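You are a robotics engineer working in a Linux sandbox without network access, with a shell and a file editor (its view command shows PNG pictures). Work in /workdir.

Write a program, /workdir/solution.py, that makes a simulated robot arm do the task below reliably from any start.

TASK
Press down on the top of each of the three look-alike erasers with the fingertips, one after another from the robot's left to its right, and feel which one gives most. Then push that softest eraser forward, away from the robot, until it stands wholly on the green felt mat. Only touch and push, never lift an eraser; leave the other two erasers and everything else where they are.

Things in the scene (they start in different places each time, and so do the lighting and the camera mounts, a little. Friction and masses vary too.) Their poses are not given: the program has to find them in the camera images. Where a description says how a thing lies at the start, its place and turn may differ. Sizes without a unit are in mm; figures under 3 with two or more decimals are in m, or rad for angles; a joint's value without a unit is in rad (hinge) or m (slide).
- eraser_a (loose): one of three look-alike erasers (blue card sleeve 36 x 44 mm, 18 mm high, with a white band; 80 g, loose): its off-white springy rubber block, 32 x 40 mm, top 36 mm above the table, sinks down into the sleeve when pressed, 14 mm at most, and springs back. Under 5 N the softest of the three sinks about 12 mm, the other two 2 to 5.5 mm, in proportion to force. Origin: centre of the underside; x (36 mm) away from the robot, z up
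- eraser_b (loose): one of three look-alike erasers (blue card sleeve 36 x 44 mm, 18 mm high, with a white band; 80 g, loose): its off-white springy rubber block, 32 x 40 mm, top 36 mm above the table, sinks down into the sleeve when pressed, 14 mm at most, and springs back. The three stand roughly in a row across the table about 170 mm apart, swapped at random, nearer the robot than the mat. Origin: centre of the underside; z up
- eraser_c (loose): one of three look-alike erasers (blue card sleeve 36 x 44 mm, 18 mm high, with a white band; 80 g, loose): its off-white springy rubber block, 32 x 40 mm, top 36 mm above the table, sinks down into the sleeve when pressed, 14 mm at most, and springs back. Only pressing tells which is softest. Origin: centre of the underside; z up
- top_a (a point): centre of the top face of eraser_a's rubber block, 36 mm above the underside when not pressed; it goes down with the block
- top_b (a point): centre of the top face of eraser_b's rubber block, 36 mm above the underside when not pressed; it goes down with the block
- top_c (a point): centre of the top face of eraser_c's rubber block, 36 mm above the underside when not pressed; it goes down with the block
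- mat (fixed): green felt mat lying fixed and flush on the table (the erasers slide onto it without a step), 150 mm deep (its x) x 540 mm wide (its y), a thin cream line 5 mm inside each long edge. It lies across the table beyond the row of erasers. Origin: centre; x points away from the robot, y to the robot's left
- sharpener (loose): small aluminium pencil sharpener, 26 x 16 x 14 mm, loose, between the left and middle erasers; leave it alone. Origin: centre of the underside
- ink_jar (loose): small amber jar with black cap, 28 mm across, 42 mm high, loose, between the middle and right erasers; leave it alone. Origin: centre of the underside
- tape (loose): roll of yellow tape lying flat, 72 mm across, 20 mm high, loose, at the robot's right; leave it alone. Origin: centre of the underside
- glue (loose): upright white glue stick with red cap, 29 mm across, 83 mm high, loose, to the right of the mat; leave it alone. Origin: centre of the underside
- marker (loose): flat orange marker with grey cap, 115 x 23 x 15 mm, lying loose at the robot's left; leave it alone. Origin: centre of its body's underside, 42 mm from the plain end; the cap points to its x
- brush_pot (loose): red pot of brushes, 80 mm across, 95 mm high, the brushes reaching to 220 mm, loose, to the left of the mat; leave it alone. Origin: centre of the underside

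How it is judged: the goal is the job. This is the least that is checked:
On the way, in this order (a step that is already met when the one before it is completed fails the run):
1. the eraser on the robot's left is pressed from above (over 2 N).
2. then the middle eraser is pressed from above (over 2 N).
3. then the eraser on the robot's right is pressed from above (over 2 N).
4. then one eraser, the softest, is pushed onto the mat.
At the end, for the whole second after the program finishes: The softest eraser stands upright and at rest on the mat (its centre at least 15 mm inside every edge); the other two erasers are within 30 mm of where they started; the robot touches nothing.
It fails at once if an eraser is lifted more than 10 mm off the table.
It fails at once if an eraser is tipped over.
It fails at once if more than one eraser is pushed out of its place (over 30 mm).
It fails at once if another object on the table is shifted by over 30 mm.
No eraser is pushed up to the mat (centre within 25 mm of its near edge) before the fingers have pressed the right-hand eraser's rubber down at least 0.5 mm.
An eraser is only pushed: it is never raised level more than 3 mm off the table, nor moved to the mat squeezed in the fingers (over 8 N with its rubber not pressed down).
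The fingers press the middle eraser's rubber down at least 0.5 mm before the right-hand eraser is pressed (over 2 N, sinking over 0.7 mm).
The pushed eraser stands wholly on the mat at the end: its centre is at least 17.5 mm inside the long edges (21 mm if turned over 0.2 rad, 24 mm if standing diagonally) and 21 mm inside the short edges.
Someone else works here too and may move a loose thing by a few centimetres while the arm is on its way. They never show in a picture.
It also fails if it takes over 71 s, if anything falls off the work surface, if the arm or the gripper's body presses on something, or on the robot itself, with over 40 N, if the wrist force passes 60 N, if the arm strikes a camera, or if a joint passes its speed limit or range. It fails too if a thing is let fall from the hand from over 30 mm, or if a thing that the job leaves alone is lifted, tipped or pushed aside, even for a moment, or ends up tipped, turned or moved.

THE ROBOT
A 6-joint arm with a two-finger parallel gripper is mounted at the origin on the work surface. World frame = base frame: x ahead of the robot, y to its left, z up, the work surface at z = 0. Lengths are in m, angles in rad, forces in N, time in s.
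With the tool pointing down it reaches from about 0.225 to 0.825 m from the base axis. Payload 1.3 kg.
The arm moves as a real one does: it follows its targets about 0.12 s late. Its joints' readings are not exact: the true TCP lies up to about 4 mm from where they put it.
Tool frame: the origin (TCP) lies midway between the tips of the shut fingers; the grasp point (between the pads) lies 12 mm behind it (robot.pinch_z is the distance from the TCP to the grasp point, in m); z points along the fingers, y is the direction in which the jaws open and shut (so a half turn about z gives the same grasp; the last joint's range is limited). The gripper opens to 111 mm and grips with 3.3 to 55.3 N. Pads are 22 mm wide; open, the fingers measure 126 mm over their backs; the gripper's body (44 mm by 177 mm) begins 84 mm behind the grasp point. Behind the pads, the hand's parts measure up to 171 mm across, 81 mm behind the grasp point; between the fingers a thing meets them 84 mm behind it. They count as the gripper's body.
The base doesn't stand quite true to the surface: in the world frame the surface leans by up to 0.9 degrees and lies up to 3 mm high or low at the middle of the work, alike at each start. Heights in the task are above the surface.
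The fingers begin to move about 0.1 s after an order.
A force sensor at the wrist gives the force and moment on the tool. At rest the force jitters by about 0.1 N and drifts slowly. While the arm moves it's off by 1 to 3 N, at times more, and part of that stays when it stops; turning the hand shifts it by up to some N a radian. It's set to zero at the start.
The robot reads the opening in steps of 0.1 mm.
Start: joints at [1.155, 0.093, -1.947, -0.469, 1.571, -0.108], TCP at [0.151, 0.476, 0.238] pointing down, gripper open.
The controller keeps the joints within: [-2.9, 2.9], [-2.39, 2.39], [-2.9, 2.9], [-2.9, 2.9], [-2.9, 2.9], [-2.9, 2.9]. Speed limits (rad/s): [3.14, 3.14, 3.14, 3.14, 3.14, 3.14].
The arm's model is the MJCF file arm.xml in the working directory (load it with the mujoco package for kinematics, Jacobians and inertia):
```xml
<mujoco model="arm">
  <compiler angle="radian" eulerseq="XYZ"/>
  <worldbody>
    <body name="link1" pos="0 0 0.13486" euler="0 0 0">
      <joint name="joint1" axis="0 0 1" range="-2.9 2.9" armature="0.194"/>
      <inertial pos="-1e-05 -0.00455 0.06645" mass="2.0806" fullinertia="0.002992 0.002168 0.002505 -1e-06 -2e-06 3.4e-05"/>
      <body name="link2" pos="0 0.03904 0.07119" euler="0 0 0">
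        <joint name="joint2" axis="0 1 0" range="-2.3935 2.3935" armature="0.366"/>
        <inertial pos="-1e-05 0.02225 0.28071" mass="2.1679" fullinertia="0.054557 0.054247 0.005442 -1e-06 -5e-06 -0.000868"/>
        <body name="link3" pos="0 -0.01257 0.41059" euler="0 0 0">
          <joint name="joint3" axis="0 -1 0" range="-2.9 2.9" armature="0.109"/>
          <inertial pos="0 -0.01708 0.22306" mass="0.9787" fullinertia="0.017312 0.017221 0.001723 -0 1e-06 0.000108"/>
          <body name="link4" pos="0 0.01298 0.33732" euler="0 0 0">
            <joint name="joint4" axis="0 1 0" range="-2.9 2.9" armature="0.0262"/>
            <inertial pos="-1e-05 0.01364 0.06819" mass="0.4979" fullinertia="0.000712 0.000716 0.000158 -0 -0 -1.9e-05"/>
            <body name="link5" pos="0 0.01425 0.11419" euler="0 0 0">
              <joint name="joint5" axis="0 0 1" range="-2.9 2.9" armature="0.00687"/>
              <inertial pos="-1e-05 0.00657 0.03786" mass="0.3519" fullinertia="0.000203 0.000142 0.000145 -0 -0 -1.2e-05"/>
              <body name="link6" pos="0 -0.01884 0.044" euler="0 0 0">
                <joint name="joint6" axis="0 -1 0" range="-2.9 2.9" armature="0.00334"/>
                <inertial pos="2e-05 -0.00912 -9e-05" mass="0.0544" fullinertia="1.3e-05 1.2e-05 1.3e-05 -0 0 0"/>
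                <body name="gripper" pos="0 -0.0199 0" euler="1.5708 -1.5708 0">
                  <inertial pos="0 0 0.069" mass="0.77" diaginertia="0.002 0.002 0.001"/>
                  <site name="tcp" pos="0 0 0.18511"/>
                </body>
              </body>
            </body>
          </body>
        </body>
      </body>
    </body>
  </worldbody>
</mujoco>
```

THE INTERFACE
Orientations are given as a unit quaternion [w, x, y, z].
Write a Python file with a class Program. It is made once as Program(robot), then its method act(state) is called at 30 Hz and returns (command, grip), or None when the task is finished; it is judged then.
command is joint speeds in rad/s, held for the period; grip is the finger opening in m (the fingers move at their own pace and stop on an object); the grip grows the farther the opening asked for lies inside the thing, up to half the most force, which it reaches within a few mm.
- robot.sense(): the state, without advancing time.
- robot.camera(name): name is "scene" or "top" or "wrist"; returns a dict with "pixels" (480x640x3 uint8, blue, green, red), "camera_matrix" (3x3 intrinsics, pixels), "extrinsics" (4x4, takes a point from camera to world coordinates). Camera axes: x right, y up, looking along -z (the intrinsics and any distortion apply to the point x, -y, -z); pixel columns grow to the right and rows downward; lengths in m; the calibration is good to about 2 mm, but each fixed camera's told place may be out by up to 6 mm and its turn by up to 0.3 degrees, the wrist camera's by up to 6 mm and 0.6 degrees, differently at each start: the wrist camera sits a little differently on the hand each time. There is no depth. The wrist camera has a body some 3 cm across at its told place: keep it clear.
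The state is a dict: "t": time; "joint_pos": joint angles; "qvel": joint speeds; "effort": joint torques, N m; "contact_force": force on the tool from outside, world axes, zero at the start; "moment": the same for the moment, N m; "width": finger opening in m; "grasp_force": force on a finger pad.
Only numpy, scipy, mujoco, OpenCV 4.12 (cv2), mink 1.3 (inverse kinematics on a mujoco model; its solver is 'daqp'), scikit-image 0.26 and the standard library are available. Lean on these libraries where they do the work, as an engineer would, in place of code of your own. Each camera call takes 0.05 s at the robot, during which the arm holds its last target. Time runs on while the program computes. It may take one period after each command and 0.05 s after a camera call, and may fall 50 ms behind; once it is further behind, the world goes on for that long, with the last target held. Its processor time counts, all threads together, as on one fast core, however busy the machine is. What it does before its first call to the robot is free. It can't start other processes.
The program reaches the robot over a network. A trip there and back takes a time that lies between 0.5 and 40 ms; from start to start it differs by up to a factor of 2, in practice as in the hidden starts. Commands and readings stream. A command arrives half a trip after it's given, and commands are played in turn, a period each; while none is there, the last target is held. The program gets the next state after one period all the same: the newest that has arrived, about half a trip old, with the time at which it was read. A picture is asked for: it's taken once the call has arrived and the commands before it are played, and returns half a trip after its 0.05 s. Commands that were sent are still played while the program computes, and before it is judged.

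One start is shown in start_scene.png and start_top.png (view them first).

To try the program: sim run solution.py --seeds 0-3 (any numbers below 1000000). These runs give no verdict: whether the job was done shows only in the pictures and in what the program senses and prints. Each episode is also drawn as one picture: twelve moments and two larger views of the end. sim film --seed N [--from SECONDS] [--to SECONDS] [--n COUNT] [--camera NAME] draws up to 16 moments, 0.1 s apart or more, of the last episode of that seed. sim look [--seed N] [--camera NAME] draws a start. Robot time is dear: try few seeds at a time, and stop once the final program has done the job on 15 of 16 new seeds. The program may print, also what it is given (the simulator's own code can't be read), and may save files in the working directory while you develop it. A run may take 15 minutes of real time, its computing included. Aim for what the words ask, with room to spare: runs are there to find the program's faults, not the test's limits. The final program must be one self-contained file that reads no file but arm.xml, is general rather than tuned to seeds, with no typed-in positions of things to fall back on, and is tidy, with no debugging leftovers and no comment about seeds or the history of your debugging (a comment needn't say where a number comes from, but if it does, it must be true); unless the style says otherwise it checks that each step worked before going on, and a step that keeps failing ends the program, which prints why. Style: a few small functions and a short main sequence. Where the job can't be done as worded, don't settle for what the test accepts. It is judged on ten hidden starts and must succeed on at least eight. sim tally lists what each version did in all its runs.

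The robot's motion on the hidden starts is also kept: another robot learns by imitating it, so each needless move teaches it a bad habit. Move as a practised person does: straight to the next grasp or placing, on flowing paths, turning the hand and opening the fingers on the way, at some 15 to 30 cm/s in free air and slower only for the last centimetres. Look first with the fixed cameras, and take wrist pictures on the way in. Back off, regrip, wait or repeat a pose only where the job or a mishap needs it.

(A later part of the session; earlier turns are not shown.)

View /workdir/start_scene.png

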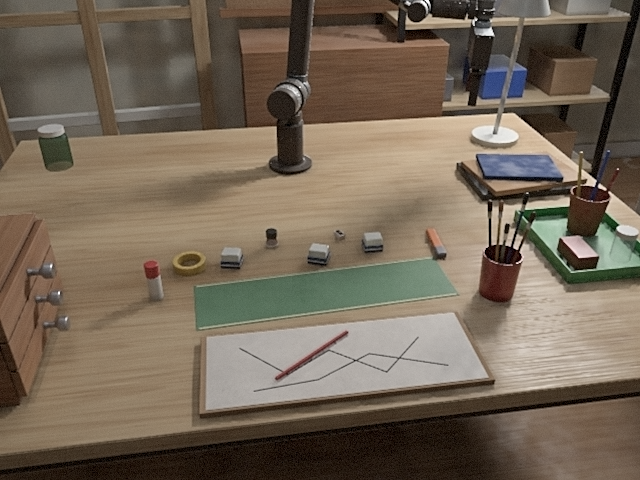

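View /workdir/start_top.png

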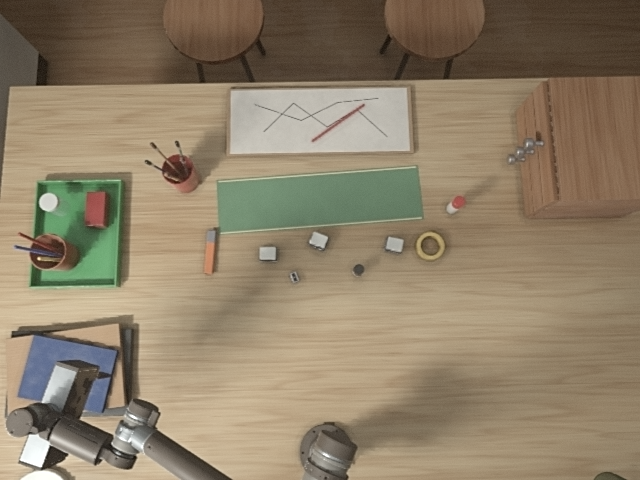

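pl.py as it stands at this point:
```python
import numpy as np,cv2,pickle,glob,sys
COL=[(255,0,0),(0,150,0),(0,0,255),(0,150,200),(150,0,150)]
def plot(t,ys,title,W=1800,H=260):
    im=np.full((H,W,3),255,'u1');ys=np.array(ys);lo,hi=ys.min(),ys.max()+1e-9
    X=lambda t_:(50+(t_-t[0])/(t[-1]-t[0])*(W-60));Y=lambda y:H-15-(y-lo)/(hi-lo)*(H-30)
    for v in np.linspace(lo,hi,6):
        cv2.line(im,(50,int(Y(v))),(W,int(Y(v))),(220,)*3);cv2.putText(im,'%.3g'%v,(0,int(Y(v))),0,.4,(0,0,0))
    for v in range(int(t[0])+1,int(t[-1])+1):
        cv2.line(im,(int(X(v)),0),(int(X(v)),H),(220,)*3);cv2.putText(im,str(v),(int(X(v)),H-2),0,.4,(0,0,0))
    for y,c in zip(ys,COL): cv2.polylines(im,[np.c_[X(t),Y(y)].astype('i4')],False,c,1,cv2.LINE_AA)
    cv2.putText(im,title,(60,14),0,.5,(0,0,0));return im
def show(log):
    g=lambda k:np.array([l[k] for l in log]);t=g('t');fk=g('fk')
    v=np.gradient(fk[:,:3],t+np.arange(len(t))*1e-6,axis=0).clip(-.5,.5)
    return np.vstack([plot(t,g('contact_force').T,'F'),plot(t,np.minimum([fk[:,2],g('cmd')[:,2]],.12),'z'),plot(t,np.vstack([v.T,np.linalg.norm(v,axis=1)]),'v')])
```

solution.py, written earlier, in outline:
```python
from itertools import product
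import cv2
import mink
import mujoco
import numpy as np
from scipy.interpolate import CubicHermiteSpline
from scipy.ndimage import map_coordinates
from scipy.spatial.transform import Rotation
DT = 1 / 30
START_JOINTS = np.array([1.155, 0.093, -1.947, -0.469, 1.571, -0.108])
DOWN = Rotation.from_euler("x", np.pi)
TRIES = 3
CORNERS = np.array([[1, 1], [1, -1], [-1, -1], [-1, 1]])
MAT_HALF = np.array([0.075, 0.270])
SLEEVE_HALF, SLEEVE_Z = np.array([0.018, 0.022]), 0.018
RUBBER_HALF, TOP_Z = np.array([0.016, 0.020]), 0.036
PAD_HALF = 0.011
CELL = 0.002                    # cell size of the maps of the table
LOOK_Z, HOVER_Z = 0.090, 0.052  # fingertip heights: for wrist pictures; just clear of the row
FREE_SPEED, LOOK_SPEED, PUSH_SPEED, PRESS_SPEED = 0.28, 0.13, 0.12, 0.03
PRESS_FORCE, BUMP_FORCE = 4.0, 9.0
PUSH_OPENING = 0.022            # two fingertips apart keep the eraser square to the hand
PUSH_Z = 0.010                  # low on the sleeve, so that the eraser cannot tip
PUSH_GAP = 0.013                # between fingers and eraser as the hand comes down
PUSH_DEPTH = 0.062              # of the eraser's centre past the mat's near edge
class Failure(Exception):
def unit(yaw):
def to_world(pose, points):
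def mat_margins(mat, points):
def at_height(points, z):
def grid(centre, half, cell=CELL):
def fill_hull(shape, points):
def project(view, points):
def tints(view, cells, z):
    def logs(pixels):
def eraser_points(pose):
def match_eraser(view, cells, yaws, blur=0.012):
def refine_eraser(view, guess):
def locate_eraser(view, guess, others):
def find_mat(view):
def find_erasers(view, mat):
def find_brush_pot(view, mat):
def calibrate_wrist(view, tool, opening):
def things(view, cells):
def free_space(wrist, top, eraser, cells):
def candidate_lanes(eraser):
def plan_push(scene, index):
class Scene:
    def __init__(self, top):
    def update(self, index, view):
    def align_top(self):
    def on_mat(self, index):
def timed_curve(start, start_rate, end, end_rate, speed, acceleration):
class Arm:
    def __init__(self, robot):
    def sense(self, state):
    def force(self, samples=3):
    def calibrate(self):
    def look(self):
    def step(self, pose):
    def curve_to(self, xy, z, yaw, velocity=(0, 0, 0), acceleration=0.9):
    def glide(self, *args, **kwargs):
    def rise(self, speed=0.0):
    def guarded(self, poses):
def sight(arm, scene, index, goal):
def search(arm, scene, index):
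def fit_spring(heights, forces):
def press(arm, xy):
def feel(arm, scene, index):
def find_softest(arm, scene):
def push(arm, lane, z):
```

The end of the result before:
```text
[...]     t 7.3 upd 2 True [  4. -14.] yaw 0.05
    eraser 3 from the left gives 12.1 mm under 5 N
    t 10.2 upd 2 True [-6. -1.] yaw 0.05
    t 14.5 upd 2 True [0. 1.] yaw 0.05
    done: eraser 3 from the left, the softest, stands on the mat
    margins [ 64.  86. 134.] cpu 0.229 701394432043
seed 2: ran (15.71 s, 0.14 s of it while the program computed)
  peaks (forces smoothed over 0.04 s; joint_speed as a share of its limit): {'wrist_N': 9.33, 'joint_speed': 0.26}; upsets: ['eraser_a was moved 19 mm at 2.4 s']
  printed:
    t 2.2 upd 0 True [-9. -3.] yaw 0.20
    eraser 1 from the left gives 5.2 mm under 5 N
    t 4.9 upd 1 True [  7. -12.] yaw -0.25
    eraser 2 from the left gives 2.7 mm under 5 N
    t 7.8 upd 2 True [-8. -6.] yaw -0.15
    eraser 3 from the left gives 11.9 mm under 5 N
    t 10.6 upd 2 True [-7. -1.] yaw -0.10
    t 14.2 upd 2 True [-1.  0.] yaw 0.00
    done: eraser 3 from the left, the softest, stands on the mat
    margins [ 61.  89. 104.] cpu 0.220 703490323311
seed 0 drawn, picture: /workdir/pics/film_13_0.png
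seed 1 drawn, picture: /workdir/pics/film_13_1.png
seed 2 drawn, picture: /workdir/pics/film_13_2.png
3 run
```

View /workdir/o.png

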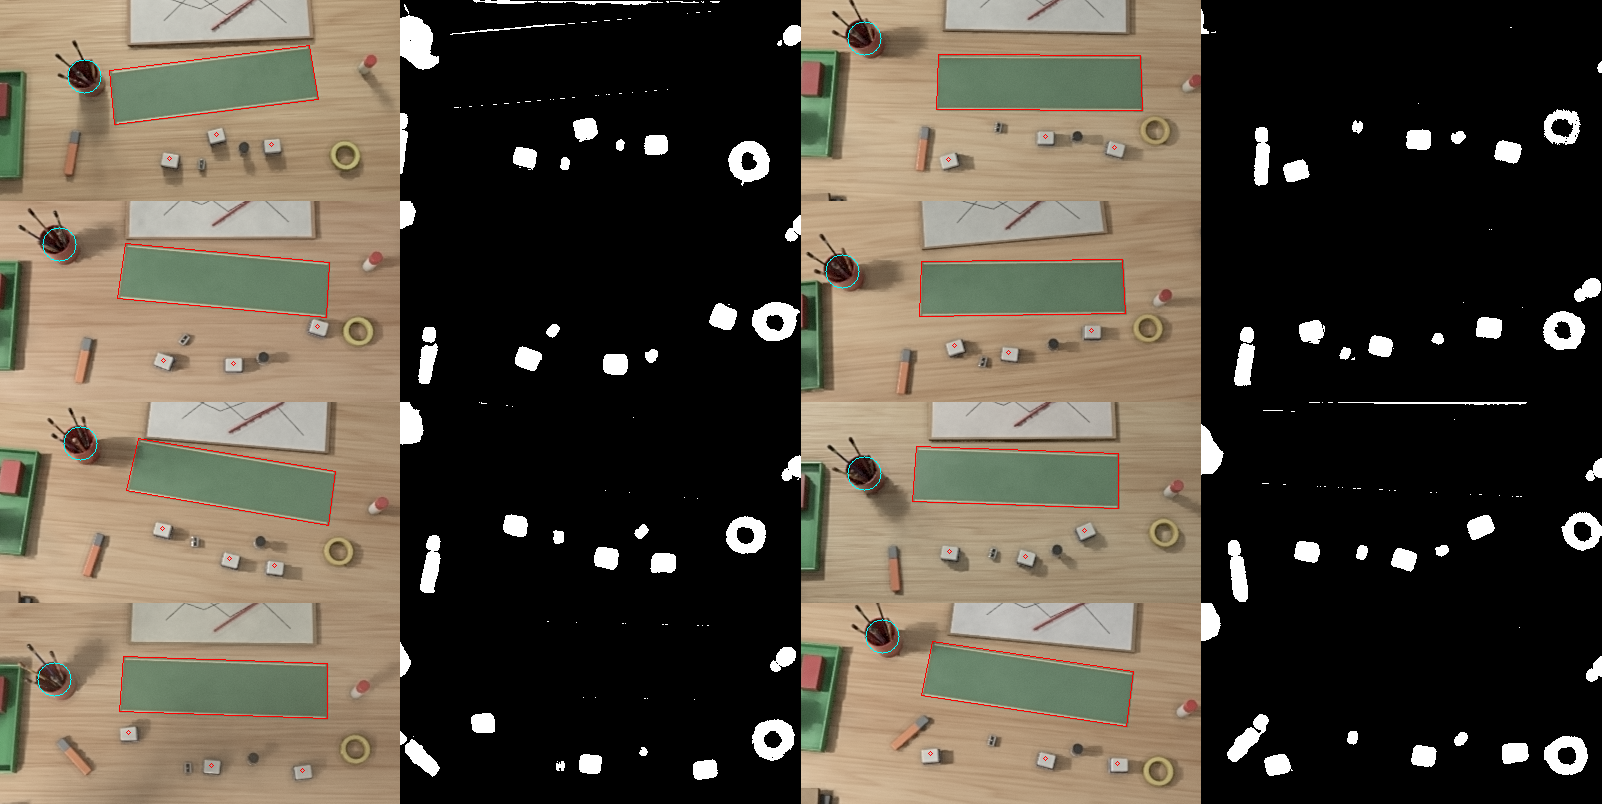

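```bash
cd /workdir; cat > an.py <<'E'
import sys
from pl import *
from solution import *
def load(n): return [pickle.load(open(f,'rb')) for f in sorted(glob.glob('data/run*'))[-n:]]
def draw(view,e):
    im=view['pixels'].copy();p=project(view,eraser_points(e))
    for k,c in((0,(0,255,255)),(8,(0,0,255))):cv2.polylines(im,[np.int32(p[k:k+4]*8)],True,c,1,cv2.LINE_AA,3)
    return im
def planpic(R,ev):
    _,t,i,view,E,lane,mat,pot=ev;cells=grid(E[i,:2]+[.06,0],(.15,.14));sp=free_space(view,R['scene']['top'],E[i],cells)
    c=grid(E[i,:2]+[.06,0],(.15,.14),.001);im=cv2.remap(view['pixels'],project(view,at_height(c,.007)),None,cv2.INTER_LINEAR)
    b=cv2.resize(np.uint8(sp<0),im.shape[1::-1],interpolation=0);cv2.drawContours(im,cv2.findContours(b,1,1)[0],-1,(0,0,255),1)
    px=lambda p:np.int32((p-c[0,0])[...,::-1]/.001)
    if lane is not None:
        cv2.polylines(im,[px(to_world(lane[0],CORNERS*[.011,.018]))],True,(255,255,0))
        for l in lane[1::4]:cv2.polylines(im,[px(to_world(l,CORNERS*SLEEVE_HALF+[.029,0]))],True,(0,255,255))
    cv2.polylines(im,[px(to_world(mat,CORNERS*MAT_HALF))],True,(255,0,255))
    return im[::-1,::-1]
def sheet(Rs):
    rows=[]
    for R in Rs:
        ims=[]
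        for ev in R['ev']:
            if ev[0]=='upd':
                im=draw(ev[3],ev[5][ev[2]]);u=np.int32(project(ev[3],np.r_[ev[5][ev[2],:2],.02])).clip([110,110],[530,370])
                ims.append(cv2.resize(im[u[1]-110:u[1]+110,u[0]-103:u[0]+103],(281,301)))
        ims=(ims[:4]+ims[-1:]+[np.zeros((301,281,3),'u1')]*5)[:5]
        pl=[planpic(R,e) for e in R['ev'] if e[0]=='plan'][1:2] or [ims[0]*0]
        rows.append(np.hstack(ims+pl+[cv2.resize(R['end']['scene']['pixels'][170:350,170:490],(281,301))]))
    return np.vstack(rows)
if __name__=='__main__':
    Rs=load(int(sys.argv[1]));cv2.imwrite('s.png',sheet(Rs))
    out=[]
    for R in Rs[-2:]:
        log=R['log'];g=lambda k:np.array([l[k] for l in log]);t=g('t')
        e=g('fk')-np.array([np.interp(t-.16,t,g('cmd')[:,j]) for j in range(3)]).T
        out+=[show(log),plot(t,e.T*1e3,'err',H=200)]
        print([(round(l['t'],1),round(l['cpu'],3)) for l in log if l['cpu']>.025])
    cv2.imwrite('o.png',np.vstack(out))
E
python an.py 3
```

View /workdir/s.png

View /workdir/o.png

```text
[(0.0, 0.114), (2.2, 0.22), (4.9, 0.157), (7.8, 0.159), (10.1, 0.044), (10.6, 0.199), (14.2, 0.17)]
[(0.0, 0.158), (2.2, 0.179), (5.2, 0.177), (8.2, 0.163), (10.3, 0.046), (12.1, 0.196), (17.2, 0.163)]
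```

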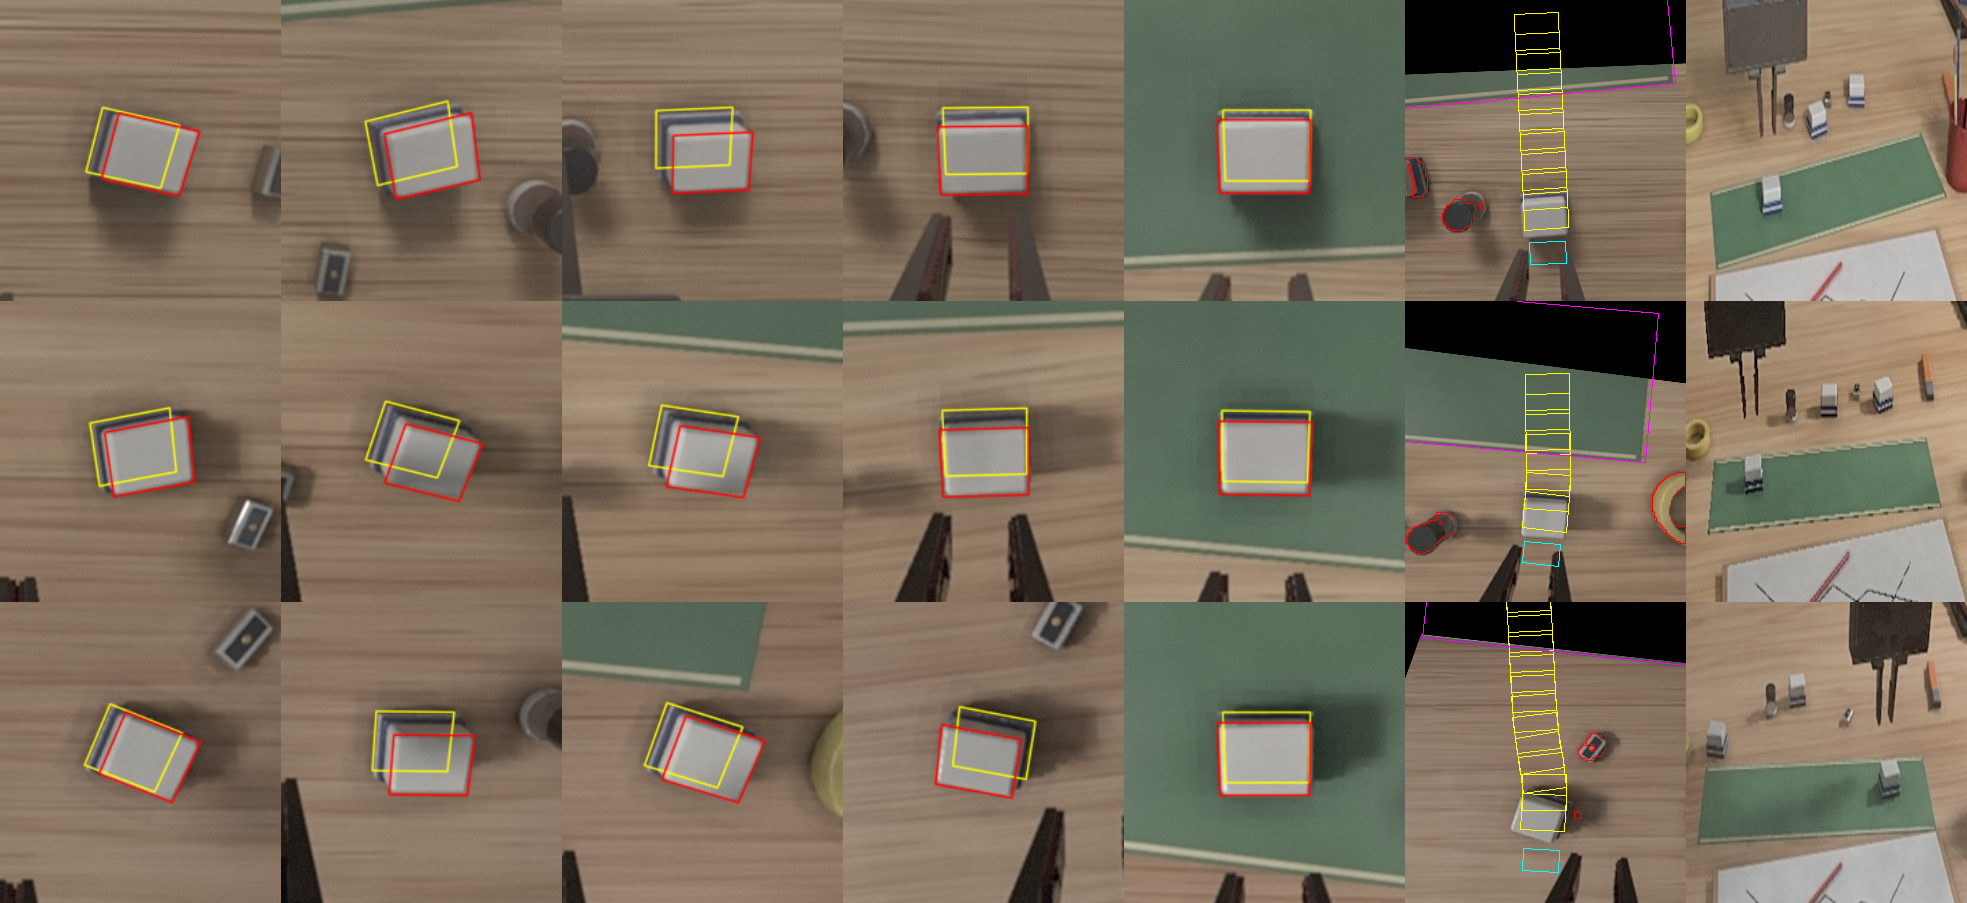

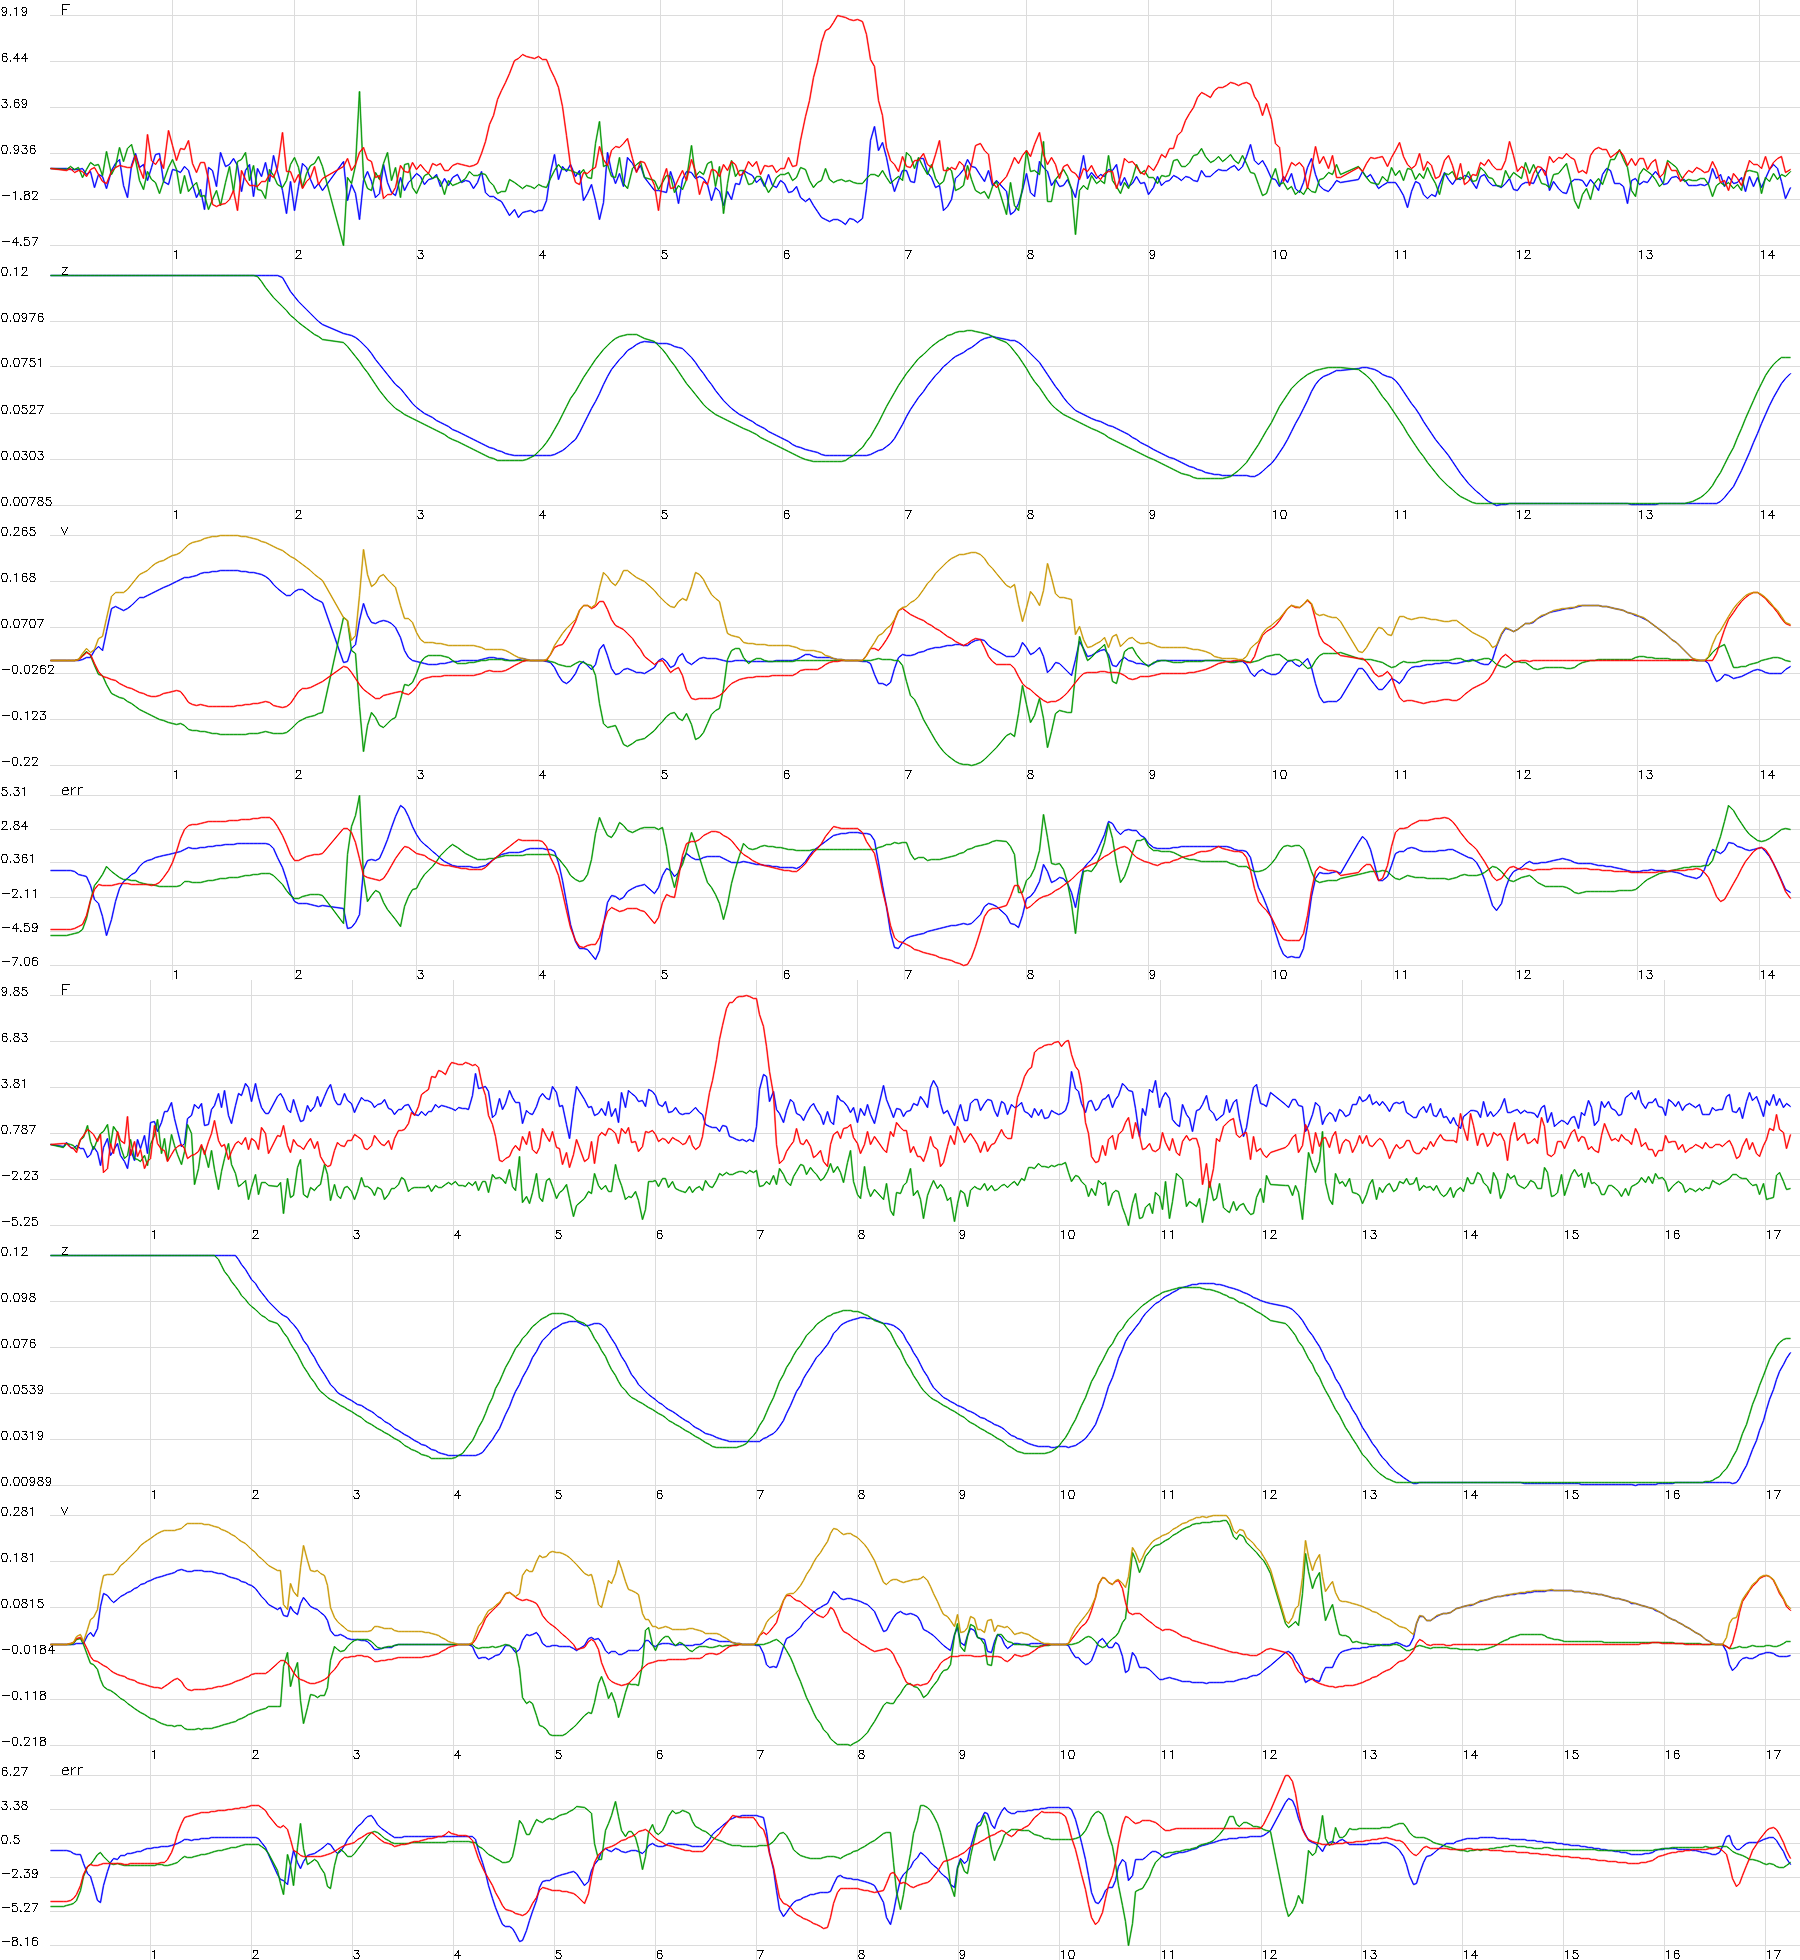

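```bash
cd /workdir; cat > jt.py <<'E'
from an import *
np.set_printoptions(precision=1,suppress=True,linewidth=200)
def qcmd(log):
    a=Arm(None);Q=[]
    for l in log:a.step(l['cmd']);Q.append(a.target.q.copy())
    return np.array(Q)
if __name__=='__main__':
  for R,(t0,t1) in zip(load(3)[1:],((6.0,7.3),(3.8,4.9))):
    log=R['log'];Q=qcmd(log);i0=None
    for i,l in enumerate(log):
        if t0<l['t']<t1:
            if i0 is None:i0=i
            print('%.2f'%l['t'],'cmd',(Q[i]-Q[i0])[1:4]*1e3,'q',(l['joint_pos']-Q[i0])[1:4]*1e3,'tau',l['effort'][1:4],'xz',l['fk'][::2]*1e3,l['cmd'][[0,2]]*1e3,'F',l['contact_force'][::2])
    print()
E
python jt.py; python - <<'E'
from an import *
import cProfile
R=load(1)[0];ev=[e for e in R['ev'] if e[0]=='upd'][0]
cProfile.run("for _ in range(10):locate_eraser(ev[3],ev[4],[])",sort='tottime')
E
```

```text
6.02 cmd [0. 0. 0.] q [-14.    2.3  15.7] tau [-6.   2.6 -3.1] xz [466.   39.6] [466.  35.] F [-0.9 -0. ]
6.05 cmd [ 3.1 -0.5 -3.6] q [-10.9   1.7  12.1] tau [-6.   2.6 -3.1] xz [466.   38.6] [466.  34.] F [-1.4  0.7]
6.08 cmd [ 6.1 -1.  -7.2] q [-7.7  1.2  8.5] tau [-6.   2.6 -3.1] xz [466.   37.6] [466.  33.] F [-1.4  0.1]
6.12 cmd [  9.2  -1.5 -10.7] q [-4.6  0.7  4.9] tau [-6.   2.5 -3.1] xz [466.   36.6] [466.  32.] F [-1.1  0.2]
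6.15 cmd [ 12.3  -2.  -14.3] q [-1.8  0.1  1. ] tau [-5.6  2.5 -3. ] xz [466.1  35.7] [466.  31.] F [-1.7  1.7]
6.18 cmd [ 15.1  -2.4 -17.5] q [ 0.8 -0.2 -3.4] tau [-5.   2.3 -2.8] xz [466.5  35.1] [466.   30.1] F [-2.   3.1]
6.22 cmd [ 17.1  -2.7 -19.8] q [ 3.5 -0.2 -7.7] tau [-4.7  2.  -2.6] xz [466.9  34.5] [466.   29.4] F [-1.8  4.1]
6.25 cmd [ 18.7  -2.9 -21.6] q [  6.2  -0.4 -11.7] tau [-4.3  1.8 -2.5] xz [467.3  33.9] [466.   28.9] F [-2.2  5.4]
6.28 cmd [ 18.7  -2.9 -21.6] q [  8.7  -0.6 -15.2] tau [-4.1  1.7 -2.4] xz [467.5  33.2] [466.   28.9] F [-2.6  6.4]
6.32 cmd [ 18.7  -2.9 -21.6] q [ 10.9  -0.9 -18.5] tau [-3.9  1.7 -2.3] xz [467.7  32.6] [466.   28.9] F [-2.9  7.5]
6.35 cmd [ 18.7  -2.9 -21.6] q [ 12.6  -1.  -21.2] tau [-3.7  1.6 -2.2] xz [467.9  32.2] [466.   28.9] F [-3.   8.3]
6.38 cmd [ 18.7  -2.9 -21.6] q [ 13.7  -1.  -23.1] tau [-3.5  1.5 -2.1] xz [468.2  32. ] [466.   28.9] F [-3.2  8.4]
6.42 cmd [ 18.7  -2.9 -21.6] q [ 14.4  -0.9 -24.4] tau [-3.3  1.4 -2.1] xz [468.3  31.9] [466.   28.9] F [-3.1  8.8]
6.45 cmd [ 18.7  -2.9 -21.6] q [ 14.8  -0.9 -25.1] tau [-3.2  1.4 -2.1] xz [468.4  31.9] [466.   28.9] F [-3.   9.2]
6.48 cmd [ 18.   -2.8 -20.9] q [ 15.   -0.9 -25.6] tau [-3.2  1.4 -2.1] xz [468.5  31.8] [466.   29.2] F [-3.1  9.1]
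6.52 cmd [ 16.1  -2.6 -18.7] q [ 15.1  -0.9 -25.9] tau [-3.2  1.4 -2.1] xz [468.5  31.8] [466.   29.8] F [-3.3  9.1]
6.55 cmd [ 13.   -2.1 -15.1] q [ 15.1  -0.9 -25.9] tau [-3.7  1.5 -2. ] xz [468.6  31.8] [466.   30.8] F [-3.   8.9]
6.58 cmd [  8.7  -1.4 -10.1] q [ 15.1  -0.9 -26. ] tau [-5.7  1.6 -1.7] xz [468.6  31.9] [466.   32.2] F [-3.1  8.9]
6.62 cmd [ 3.2 -0.5 -3.8] q [ 15.1  -0.9 -26. ] tau [-9.1  1.8 -1. ] xz [468.6  31.8] [466.   33.9] F [-3.2  8.9]
6.65 cmd [-3.4  0.6  3.9] q [ 15.1  -0.9 -25.9] tau [-13.9   2.1  -0.3] xz [468.5  31.9] [466.   36.1] F [-3.   8.8]
6.68 cmd [-11.    1.9  12.9] q [ 14.7  -0.3 -24. ] tau [-15.5   2.5  -0.2] xz [468.5  31.9] [466.   38.6] F [-1.2  8. ]
6.72 cmd [-19.7   3.5  23.1] q [ 12.5   0.1 -20.8] tau [-15.6   3.    0.1] xz [468.4  32.5] [466.   41.4] F [1.7 6.5]
6.75 cmd [-29.3   5.4  34.7] q [  8.5   0.4 -15.3] tau [-15.4   3.7   0.1] xz [468.   33.6] [466.   44.6] F [2.5 6.1]
6.78 cmd [-39.9   7.5  47.4] q [ 3.6 -0.6 -6.5] tau [-16.3   4.6  -0.3] xz [466.4  34.2] [466.   48.2] F [1.1 4.1]
6.82 cmd [-51.3  10.1  61.3] q [-1.9 -1.1  4. ] tau [-18.2   5.6  -0.6] xz [464.8  34.9] [466.  52.] F [1.5 3.2]
6.85 cmd [-62.3  12.8  75.1] q [-9.  -1.2 15.9] tau [-18.9   6.5  -0.9] xz [463.2  36.3] [466.1  55.8] F [0.7 1.3]
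6.88 cmd [-72.6  15.7  88.2] q [-17.3  -1.8  29. ] tau [-19.6   8.1  -1.3] xz [461.3  37.9] [466.3  59.3] F [-0.5  0.5]
6.92 cmd [-82.1  18.8 100.9] q [-26.4  -1.5  41.6] tau [-20.    8.4  -1.3] xz [460.2  40.2] [466.6  62.7] F [-1.4  0.2]
6.95 cmd [-90.9  22.1 113. ] q [-36.6   0.4  53.6] tau [-19.    8.   -1.2] xz [460.1  43.6] [467.   65.9] F [-0.7 -0.2]
6.98 cmd [-99.   25.6 124.6] q [-47.    3.2  65.6] tau [-18.2   7.6  -1.1] xz [460.6  47.3] [467.5  68.9] F [-0.1  0.7]
7.02 cmd [-106.3   29.3  135.6] q [-57.2   6.1  78.1] tau [-17.8   7.7  -1.1] xz [461.   50.9] [468.1  71.8] F [-0.1  0.1]
7.05 cmd [-112.8   33.2  146.1] q [-66.8   9.   90.5] tau [-17.8   7.9  -1.1] xz [461.3  54.3] [468.8  74.4] F [-0.8  0.1]
7.08 cmd [-118.6   37.4  156. ] q [-75.7  12.1 102.6] tau [-17.9   8.   -1.1] xz [461.7  57.4] [469.6  76.9] F [-0.8  0.5]
7.12 cmd [-123.6   41.8  165.4] q [-84.1  15.4 114.3] tau [-17.7   8.1  -1.1] xz [462.3  60.5] [470.4  79.2] F [0.6 0.5]
7.15 cmd [-127.8   46.5  174.4] q [-91.7  19.  125.4] tau [-17.5   8.2  -1.1] xz [462.9  63.4] [471.3  81.3] F [0.6 0.9]
7.18 cmd [-131.3   51.5  182.8] q [-98.6  22.8 136.1] tau [-17.5   8.2  -1.1] xz [463.6  66.1] [472.2  83.3] F [-0.3  0.2]
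7.22 cmd [-133.9   56.8  190.6] q [-104.8   26.8  146.3] tau [-17.5   8.3  -1.1] xz [464.4  68.6] [473.2  85. ] F [-0.5  0.1]
7.25 cmd [-135.7   62.3  198. ] q [-110.2   31.1  155.9] tau [-17.4   8.4  -1.1] xz [465.2  71. ] [474.3  86.6] F [-1.1  0.9]
7.28 cmd [-136.8   68.1  204.9] q [-114.8   35.7  165.1] tau [-17.4   8.5  -1.1] xz [466.1  73.2] [475.3  88. ] F [-1.   1.7]

3.82 cmd [0. 0. 0.] q [-8.7  2.   6.6] tau [-4.4  1.4 -2.4] xz [432.1  26.2] [431.   22.8] F [2.7 4.5]
3.85 cmd [0. 0. 0.] q [-6.5  1.7  4. ] tau [-4.4  1.3 -2.3] xz [432.1  25.5] [431.   22.8] F [2.5 4.9]
3.88 cmd [0. 0. 0.] q [-4.5  1.5  1.9] tau [-4.5  1.1 -2.3] xz [432.1  24.9] [431.   22.8] F [2.6 4.8]
3.92 cmd [0. 0. 0.] q [-3.2  1.3  0.4] tau [-4.4  1.1 -2.2] xz [432.1  24.5] [431.   22.8] F [2.5 4.7]
3.95 cmd [0. 0. 0.] q [-2.3  1.2 -0.6] tau [-4.2  1.  -2.2] xz [432.1  24.2] [431.   22.8] F [2.5 5.1]
3.98 cmd [0. 0. 0.] q [-1.8  1.2 -1.2] tau [-4.2  0.9 -2.1] xz [432.1  24. ] [431.   22.8] F [2.4 5.4]
4.02 cmd [-0.9  0.1  1. ] q [-1.4  1.1 -1.6] tau [-4.1  0.9 -2.1] xz [432.1  23.9] [431.  23.] F [2.3 5.3]
4.05 cmd [-3.5  0.4  3.9] q [-1.3  1.1 -1.8] tau [-4.1  0.9 -2.1] xz [432.1  23.9] [431.   23.8] F [2.5 5.3]
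4.08 cmd [-7.6  1.   8.6] q [-1.2  1.1 -1.8] tau [-4.8  1.  -2. ] xz [432.1  23.9] [431.   25.1] F [2.4 5.3]
4.12 cmd [-13.2   1.7  14.9] q [-1.3  1.1 -1.8] tau [-7.4  1.1 -1.6] xz [432.1  23.9] [431.   26.8] F [2.4 5.4]
4.15 cmd [-20.    2.7  22.8] q [-1.2  1.1 -1.8] tau [-11.9   1.3  -0.7] xz [432.1  23.9] [431.   28.9] F [2.3 5.4]
4.18 cmd [-28.1   3.9  32. ] q [-1.3  1.3 -1.1] tau [-16.1   1.7  -0.3] xz [432.   23.9] [431.   31.4] F [3.3 5.2]
4.22 cmd [-37.2   5.3  42.5] q [-2.6  1.8  2.3] tau [-17.2   2.1  -0.2] xz [431.8  24. ] [431.   34.2] F [4.7 5.3]
4.25 cmd [-47.2   7.   54.2] q [-6.4  1.2  8.7] tau [-16.7   2.8  -0.3] xz [430.8  24.6] [431.   37.3] F [3.7 5.1]
4.28 cmd [-57.9   8.9  66.9] q [-11.7   1.2  17.2] tau [-17.4   3.6  -0.4] xz [429.8  25.6] [431.   40.7] F [3.7 3.8]
4.32 cmd [-69.3  11.1  80.5] q [-18.9   1.1  26.8] tau [-17.4   4.6  -0.5] xz [428.9  27.3] [431.   44.3] F [3.8 3.3]
4.35 cmd [-81.2  13.6  94.8] q [-27.5   0.8  37.7] tau [-17.4   5.9  -0.6] xz [427.9  29.4] [431.   48.1] F [3.5 1.9]
4.38 cmd [-93.5  16.2 109.7] q [-36.9   0.8  49.9] tau [-17.7   6.4  -0.8] xz [426.8  31.7] [431.  52.] F [1.8 1.3]
4.42 cmd [-105.6   18.5  124.1] q [-46.8   1.4  62.8] tau [-18.3   6.7  -1. ] xz [426.   34.3] [431.   55.8] F [2.  0.6]
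4.45 cmd [-117.4   20.   137.4] q [-57.3   2.4  76.6] tau [-18.7   7.2  -1.2] xz [425.2  37.1] [430.9  59.5] F [ 3.1 -1. ]
4.48 cmd [-129.    20.7  149.8] q [-68.4   3.6  90.5] tau [-18.7   7.6  -1.2] xz [424.6  40.2] [430.8  63. ] F [ 2.3 -1.1]
4.52 cmd [-140.4   20.7  161.1] q [-79.9   5.4 103.9] tau [-18.4   7.5  -1.2] xz [424.4  43.7] [430.8  66.3] F [ 2.7 -0.9]
4.55 cmd [-151.5   20.1  171.6] q [-91.8   7.4 117. ] tau [-17.9   7.3  -1.1] xz [424.4  47.5] [430.6  69.4] F [ 3.6 -0.8]
4.58 cmd [-162.3   18.9  181.2] q [-103.6    8.9  129.8] tau [-17.6   7.2  -1.1] xz [424.2  51.2] [430.5  72.3] F [ 3.1 -0.3]
4.62 cmd [-172.7   17.3  190. ] q [-115.2    9.8  142.1] tau [-17.5   7.3  -1.1] xz [423.7  54.8] [430.3  75.1] F [ 2.8 -0. ]
4.65 cmd [-182.8   15.2  198. ] q [-126.7    9.9  153.8] tau [-17.2   7.5  -1.1] xz [423.   58.1] [430.2  77.6] F [ 2.8 -0.3]
4.68 cmd [-192.4   12.9  205.3] q [-138.     9.7  164.9] tau [-17.    6.9  -1.2] xz [422.9  61.3] [430.  80.] F [1.4 0.6]
4.72 cmd [-201.5   10.4  211.8] q [-148.7    9.8  174.9] tau [-17.5   6.   -1.1] xz [423.6  64.5] [429.8  82.1] F [2.2 0. ]
4.75 cmd [-210.     7.7  217.7] q [-159.3    9.8  183.9] tau [-17.    5.   -1.1] xz [424.4  67.8] [429.5  84.1] F [2.1 0.9]
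4.78 cmd [-218.     4.8  222.8] q [-169.6    9.7  192.4] tau [-16.8   3.7  -1.1] xz [425.   70.9] [429.3  85.8] F [ 2.  -0.3]
4.82 cmd [-225.3    2.   227.3] q [-179.3    9.6  200.1] tau [-16.8   3.   -1.1] xz [425.8  74. ] [429.1  87.3] F [ 2.5 -0.6]
4.85 cmd [-231.9   -0.8  231. ] q [-188.8    8.8  206.6] tau [-16.3   2.7  -1. ] xz [426.7  76.9] [428.8  88.7] F [ 3.1 -0.1]
4.88 cmd [-237.7   -3.7  234. ] q [-197.7    7.   212.8] tau [-16.1   2.9  -1. ] xz [427.   79.2] [428.6  89.8] F [3.4 1.1]

         76003 function calls in 2.391 seconds

   Ordered by: internal time

   ncalls  tottime  percall  cumtime  percall filename:lineno(function)
      360    1.899    0.005    1.899    0.005 {matchTemplate}
      360    0.055    0.000    0.055    0.000 {GaussianBlur}
     1100    0.044    0.000    0.093    0.000 _function_base_impl.py:5473(insert)
       20    0.043    0.002    2.376    0.119 solution.py:113(match_eraser)
      370    0.028    0.000    0.037    0.000 _index_tricks_impl.py:344(__getitem__)
       20    0.025    0.001    0.026    0.001 solution.py:85(project)
      470    0.022    0.000    0.022    0.000 {method 'reduce' of 'numpy.ufunc' objects}
       20    0.022    0.001    0.022    0.001 {blur}
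     1440    0.018    0.000    0.021    0.000 shape_base.py:380(stack)
      720    0.018    0.000    0.057    0.000 solution.py:54(to_world)
      360    0.017    0.000    0.167    0.000 solution.py:107(eraser_points)
     2220    0.015    0.000    0.022    0.000 numeric.py:1420(normalize_axis_tuple)
     1440    0.014    0.000    0.039    0.000 solution.py:50(unit)
     1100    0.011    0.000    0.037    0.000 numeric.py:1482(moveaxis)
      360    0.011    0.000    0.034    0.000 solution.py:77(fill_hull)
       20    0.010    0.000    0.114    0.006 solution.py:91(tints)
     3530    0.009    0.000    0.009    0.000 {built-in method numpy.array}
      810    0.009    0.000    0.009    0.000 {method 'astype' of 'numpy.ndarray' objects}
       40    0.008    0.000    0.018    0.000 solution.py:96(logs)
       20    0.007    0.000    0.007    0.000 {remap}
      360    0.007    0.000    0.007    0.000 {convexHull}
       40    0.006    0.000    0.006    0.000 {split}
     1100    0.006    0.000    0.099    0.000 solution.py:66(at_height)
     6060    0.004    0.000    0.004    0.000 {built-in method builtins.isinstance}
      360    0.004    0.000    0.007    0.000 shape_base.py:220(vstack)
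      360    0.004    0.000    0.004    0.000 {method 'round' of 'numpy.ndarray' objects}
      360    0.004    0.000    0.004    0.000 {fillConvexPoly}
       20    0.003    0.000    0.003    0.000 {method 'partition' of 'numpy.ndarray' objects}
       40    0.003    0.000    0.004    0.000 _shape_base_impl.py:676(dstack)
     8960    0.003    0.000    0.003    0.000 {built-in method builtins.len}
       10    0.003    0.000    2.241    0.224 solution.py:131(refine_eraser)
     1100    0.002    0.000    0.002    0.000 {built-in method builtins.sorted}
     1840    0.002    0.000    0.004    0.000 shape_base.py:208(_arrays_for_stack_dispatcher)
      360    0.002    0.000    0.002    0.000 {built-in method numpy.zeros}
     1100    0.002    0.000    0.002    0.000 {built-in method numpy.empty}
     3020    0.002    0.000    0.002    0.000 {method 'append' of 'list' objects}
     4820    0.002    0.000    0.002    0.000 {built-in method numpy.lib.array_utils.normalize_axis_index}
      360    0.002    0.000    0.008    0.000 fromnumeric.py:3618(round)
     4440    0.002    0.000    0.003    0.000 numeric.py:1469(<genexpr>)
      360    0.002    0.000    0.003    0.000 shape_base.py:80(atleast_2d)
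     1440    0.002    0.000    0.005    0.000 shape_base.py:370(_stack_dispatcher)
       10    0.002    0.000    2.391    0.239 solution.py:139(locate_eraser)
      100    0.002    0.000    0.002    0.000 {method 'copy' of 'numpy.ndarray' objects}
       80    0.002    0.000    0.002    0.000 _stride_tricks_impl.py:340(_broadcast_to)
     1840    0.002    0.000    0.002    0.000 {built-in method builtins.hasattr}
      400    0.002    0.000    0.008    0.000 fromnumeric.py:51(_wrapfunc)
     1100    0.002    0.000    0.002    0.000 {method 'transpose' of 'numpy.ndarray' objects}
      360    0.002    0.000    0.009    0.000 {method 'sum' of 'numpy.ndarray' objects}
      120    0.001    0.000    0.002    0.000 solution.py:72(<genexpr>)
     4220    0.001    0.000    0.001    0.000 {built-in method numpy.asanyarray}
     1110    0.001    0.000    0.001    0.000 {method 'wrap' of 'numpy._core._multiarray_umath._array_converter' objects}
     1110    0.001    0.000    0.001    0.000 {method 'as_arrays' of 'numpy._core._multiarray_umath._array_converter' objects}
     1100    0.001    0.000    0.001    0.000 {method 'item' of 'numpy.ndarray' objects}
       40    0.001    0.000    0.001    0.000 _methods.py:98(_clip)
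       40    0.001    0.000    0.006    0.000 _function_base_impl.py:5134(meshgrid)
       40    0.001    0.000    0.004    0.000 _methods.py:117(_mean)
       40    0.001    0.000    0.013    0.000 solution.py:70(grid)
     1100    0.001    0.000    0.001    0.000 {method 'insert' of 'list' objects}
     2230    0.001    0.000    0.001    0.000 {built-in method _operator.index}
      380    0.001    0.000    0.001    0.000 fromnumeric.py:3523(ndim)
      360    0.001    0.000    0.007    0.000 _methods.py:49(_sum)
       10    0.001    0.000    0.003    0.000 _linalg.py:2623(norm)
      400    0.001    0.000    0.001    0.000 {built-in method builtins.getattr}
     2210    0.001    0.000    0.001    0.000 multiarray.py:188(concatenate)
       20    0.001    0.000    0.007    0.000 _function_base_impl.py:4025(_median)
      180    0.001    0.000    0.001    0.000 {built-in method builtins.round}
       10    0.001    0.000    0.001    0.000 function_base.py:26(linspace)
       40    0.000    0.000    0.002    0.000 fromnumeric.py:2241(clip)
     1100    0.000    0.000    0.000    0.000 _function_base_impl.py:5469(_insert_dispatcher)
       40    0.000    0.000    0.003    0.000 _stride_tricks_impl.py:481(broadcast_arrays)
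       90    0.000    0.000    0.000    0.000 {built-in method numpy.arange}
      380    0.000    0.000    0.000    0.000 fromnumeric.py:3519(_ndim_dispatcher)
      360    0.000    0.000    0.001    0.000 shape_base.py:216(_vhstack_dispatcher)
       40    0.000    0.000    0.000    0.000 _stride_tricks_impl.py:413(_broadcast_shape)
       20    0.000    0.000    0.008    0.000 _function_base_impl.py:3857(_ureduce)
       40    0.000    0.000    0.000    0.000 shape_base.py:139(atleast_3d)
       40    0.000    0.000    0.000    0.000 _methods.py:75(_count_reduce_items)
     1100    0.000    0.000    0.000    0.000 numeric.py:1478(_moveaxis_dispatcher)
       20    0.000    0.000    0.001    0.000 _utils_impl.py:650(_median_nancheck)
       20    0.000    0.000    0.000    0.000 {method 'take' of 'numpy.ndarray' objects}
       20    0.000    0.000    0.000    0.000 numerictypes.py:475(issubdtype)
       20    0.000    0.000    0.000    0.000 {method 'argmax' of 'numpy.ndarray' objects}
      100    0.000    0.000    0.000    0.000 {method 'reshape' of 'numpy.ndarray' objects}
       40    0.000    0.000    0.011    0.000 {method 'any' of 'numpy.ndarray' objects}
       80    0.000    0.000    0.000    0.000 {built-in method builtins.any}
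        1    0.000    0.000    2.391    2.391 {built-in method builtins.exec}
       20    0.000    0.000    0.001    0.000 fromnumeric.py:3735(mean)
      150    0.000    0.000    0.000    0.000 {built-in method builtins.issubclass}
      240    0.000    0.000    0.000    0.000 _stride_tricks_impl.py:345(<genexpr>)
       20    0.000    0.000    0.008    0.000 _function_base_impl.py:3936(median)
      360    0.000    0.000    0.000    0.000 fromnumeric.py:3614(_round_dispatcher)
       40    0.000    0.000    0.001    0.000 {method 'clip' of 'numpy.ndarray' objects}
      120    0.000    0.000    0.002    0.000 _function_base_impl.py:5280(<genexpr>)
       40    0.000    0.000    0.000    0.000 numerictypes.py:293(issubclass_)
      370    0.000    0.000    0.000    0.000 multiarray.py:698(result_type)
      360    0.000    0.000    0.000    0.000 shape_base.py:76(_atleast_2d_dispatcher)
       40    0.000    0.000    0.011    0.000 _methods.py:57(_any)
       20    0.000    0.000    0.003    0.000 {method 'mean' of 'numpy.ndarray' objects}
       80    0.000    0.000    0.000    0.000 _stride_tricks_impl.py:24(_maybe_view_as_subclass)
       20    0.000    0.000    0.004    0.000 fromnumeric.py:757(partition)
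       20    0.000    0.000    0.000    0.000 {method 'max' of 'numpy.ndarray' objects}
        1    0.000    0.000    2.391    2.391 <string>:1(<module>)
       40    0.000    0.000    0.000    0.000 _shape_base_impl.py:672(_dstack_dispatcher)
       80    0.000    0.000    0.000    0.000 _function_base_impl.py:358(iterable)
       80    0.000    0.000    0.000    0.000 {method '__exit__' of 'numpy.nditer' objects}
        1    0.000    0.000    0.000    0.000 {method 'disable' of '_lsprof.Profiler' objects}
       80    0.000    0.000    0.000    0.000 {built-in method builtins.iter}
       40    0.000    0.000    0.000    0.000 {method 'get' of 'dict' objects}
       40    0.000    0.000    0.000    0.000 fromnumeric.py:2236(_clip_dispatcher)
       20    0.000    0.000    0.000    0.000 _methods.py:41(_amax)
       20    0.000    0.000    0.000    0.000 core.py:6686(isMaskedArray)
       10    0.000    0.000    0.000    0.000 {method 'conj' of 'numpy.ndarray' objects}
       40    0.000    0.000    0.000    0.000 shape_base.py:135(_atleast_3d_dispatcher)
       10    0.000    0.000    0.000    0.000 {method 'result_type' of 'numpy._core._multiarray_umath._array_converter' objects}
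       10    0.000    0.000    0.000    0.000 numeric.py:1964(isscalar)
       40    0.000    0.000    0.000    0.000 _function_base_impl.py:5129(_meshgrid_dispatcher)
       20    0.000    0.000    0.000    0.000 _function_base_impl.py:3931(_median_dispatcher)
       40    0.000    0.000    0.000    0.000 _stride_tricks_impl.py:477(_broadcast_arrays_dispatcher)
       10    0.000    0.000    0.000    0.000 {built-in method numpy.asarray}
       20    0.000    0.000    0.000    0.000 fromnumeric.py:3730(_mean_dispatcher)
       20    0.000    0.000    0.000    0.000 fromnumeric.py:753(_partition_dispatcher)
       10    0.000    0.000    0.000    0.000 multiarray.py:1061(unravel_index)
       10    0.000    0.000    0.000    0.000 _linalg.py:2619(_norm_dispatcher)
       10    0.000    0.000    0.000    0.000 function_base.py:21(_linspace_dispatcher)
```

```bash
cd /workdir; cat > fr.py <<'E'
from jt import *
from scipy.optimize import least_squares
from scipy.signal import lfilter
Rs=load(3);D=[]
for R in Rs:
    log=R['log'];t=np.array([l['t'] for l in log]);Q=qcmd(log);q=np.array([l['joint_pos'] for l in log])
    # hold the target during camera gaps
    T=[];QQ=[];prev=START_JOINTS
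    for i in range(len(t)-1):
        s=max(t[i+1]-DT,t[i]+1e-5);T+=[s,t[i+1]];QQ+=[prev,Q[i]];prev=Q[i]
    tt=np.arange(0,t[-1],.01);D.append((t,q,tt,np.array([np.interp(tt,T,np.array(QQ)[:,j]) for j in range(6)]).T))
def model(p,j,d):
    t,q,tt,Q=d;dl,tau,lag,fo=p;x=Q[:,j];a=np.exp(-.01/fo);x=x[0]+lfilter([1-a],[1,-a],x-x[0])
    s=0;I=0;o=[]
    for dx,xx in zip(np.diff(x,prepend=x[0]),x):
        s=min(dl,max(-dl,s+dx));I+=(s-I)*.01/tau;o.append(xx-s+I)
    return (np.interp(t-lag,tt,o)-q[:,j])[t>.6]
for j in range(6):
    f=lambda p:np.concatenate([model(p,j,d) for d in D])
    r=least_squares(f,[.005,.7,.08,.06],bounds=([1e-5,.05,0,.005],[.03,20,.3,.3]),x_scale=[.001,.1,.01,.01],diff_step=.01)
    r0=least_squares(lambda p:f([1e-6,1,*p]),[.08,.06],bounds=([0,.005],[.3,.3]),diff_step=.01)
    print(j+1,'slack %.1f tau %.2f lag %.3f fo %.3f'%(r.x[0]*1e3,*r.x[1:]),'rms %.2f vs %.2f mean %.2f'%(r.fun.std()*1e3,r0.fun.std()*1e3,r.fun.mean()*1e3))
E
python fr.py
```

```text
1 slack 3.7 tau 0.20 lag 0.110 fo 0.019 rms 2.67 vs 2.80 mean -0.58
2 slack 5.3 tau 0.67 lag 0.042 fo 0.082 rms 2.94 vs 3.51 mean 0.25
3 slack 4.1 tau 0.55 lag 0.045 fo 0.079 rms 2.11 vs 3.18 mean 0.74
4 slack 4.3 tau 0.14 lag 0.051 fo 0.074 rms 1.71 vs 2.04 mean 0.55
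5 slack 5.0 tau 1.67 lag 0.296 fo 0.264 rms 3.34 vs 3.34 mean 0.21
6 slack 0.8 tau 0.27 lag 0.048 fo 0.074 rms 0.87 vs 0.92 mean -0.63
```

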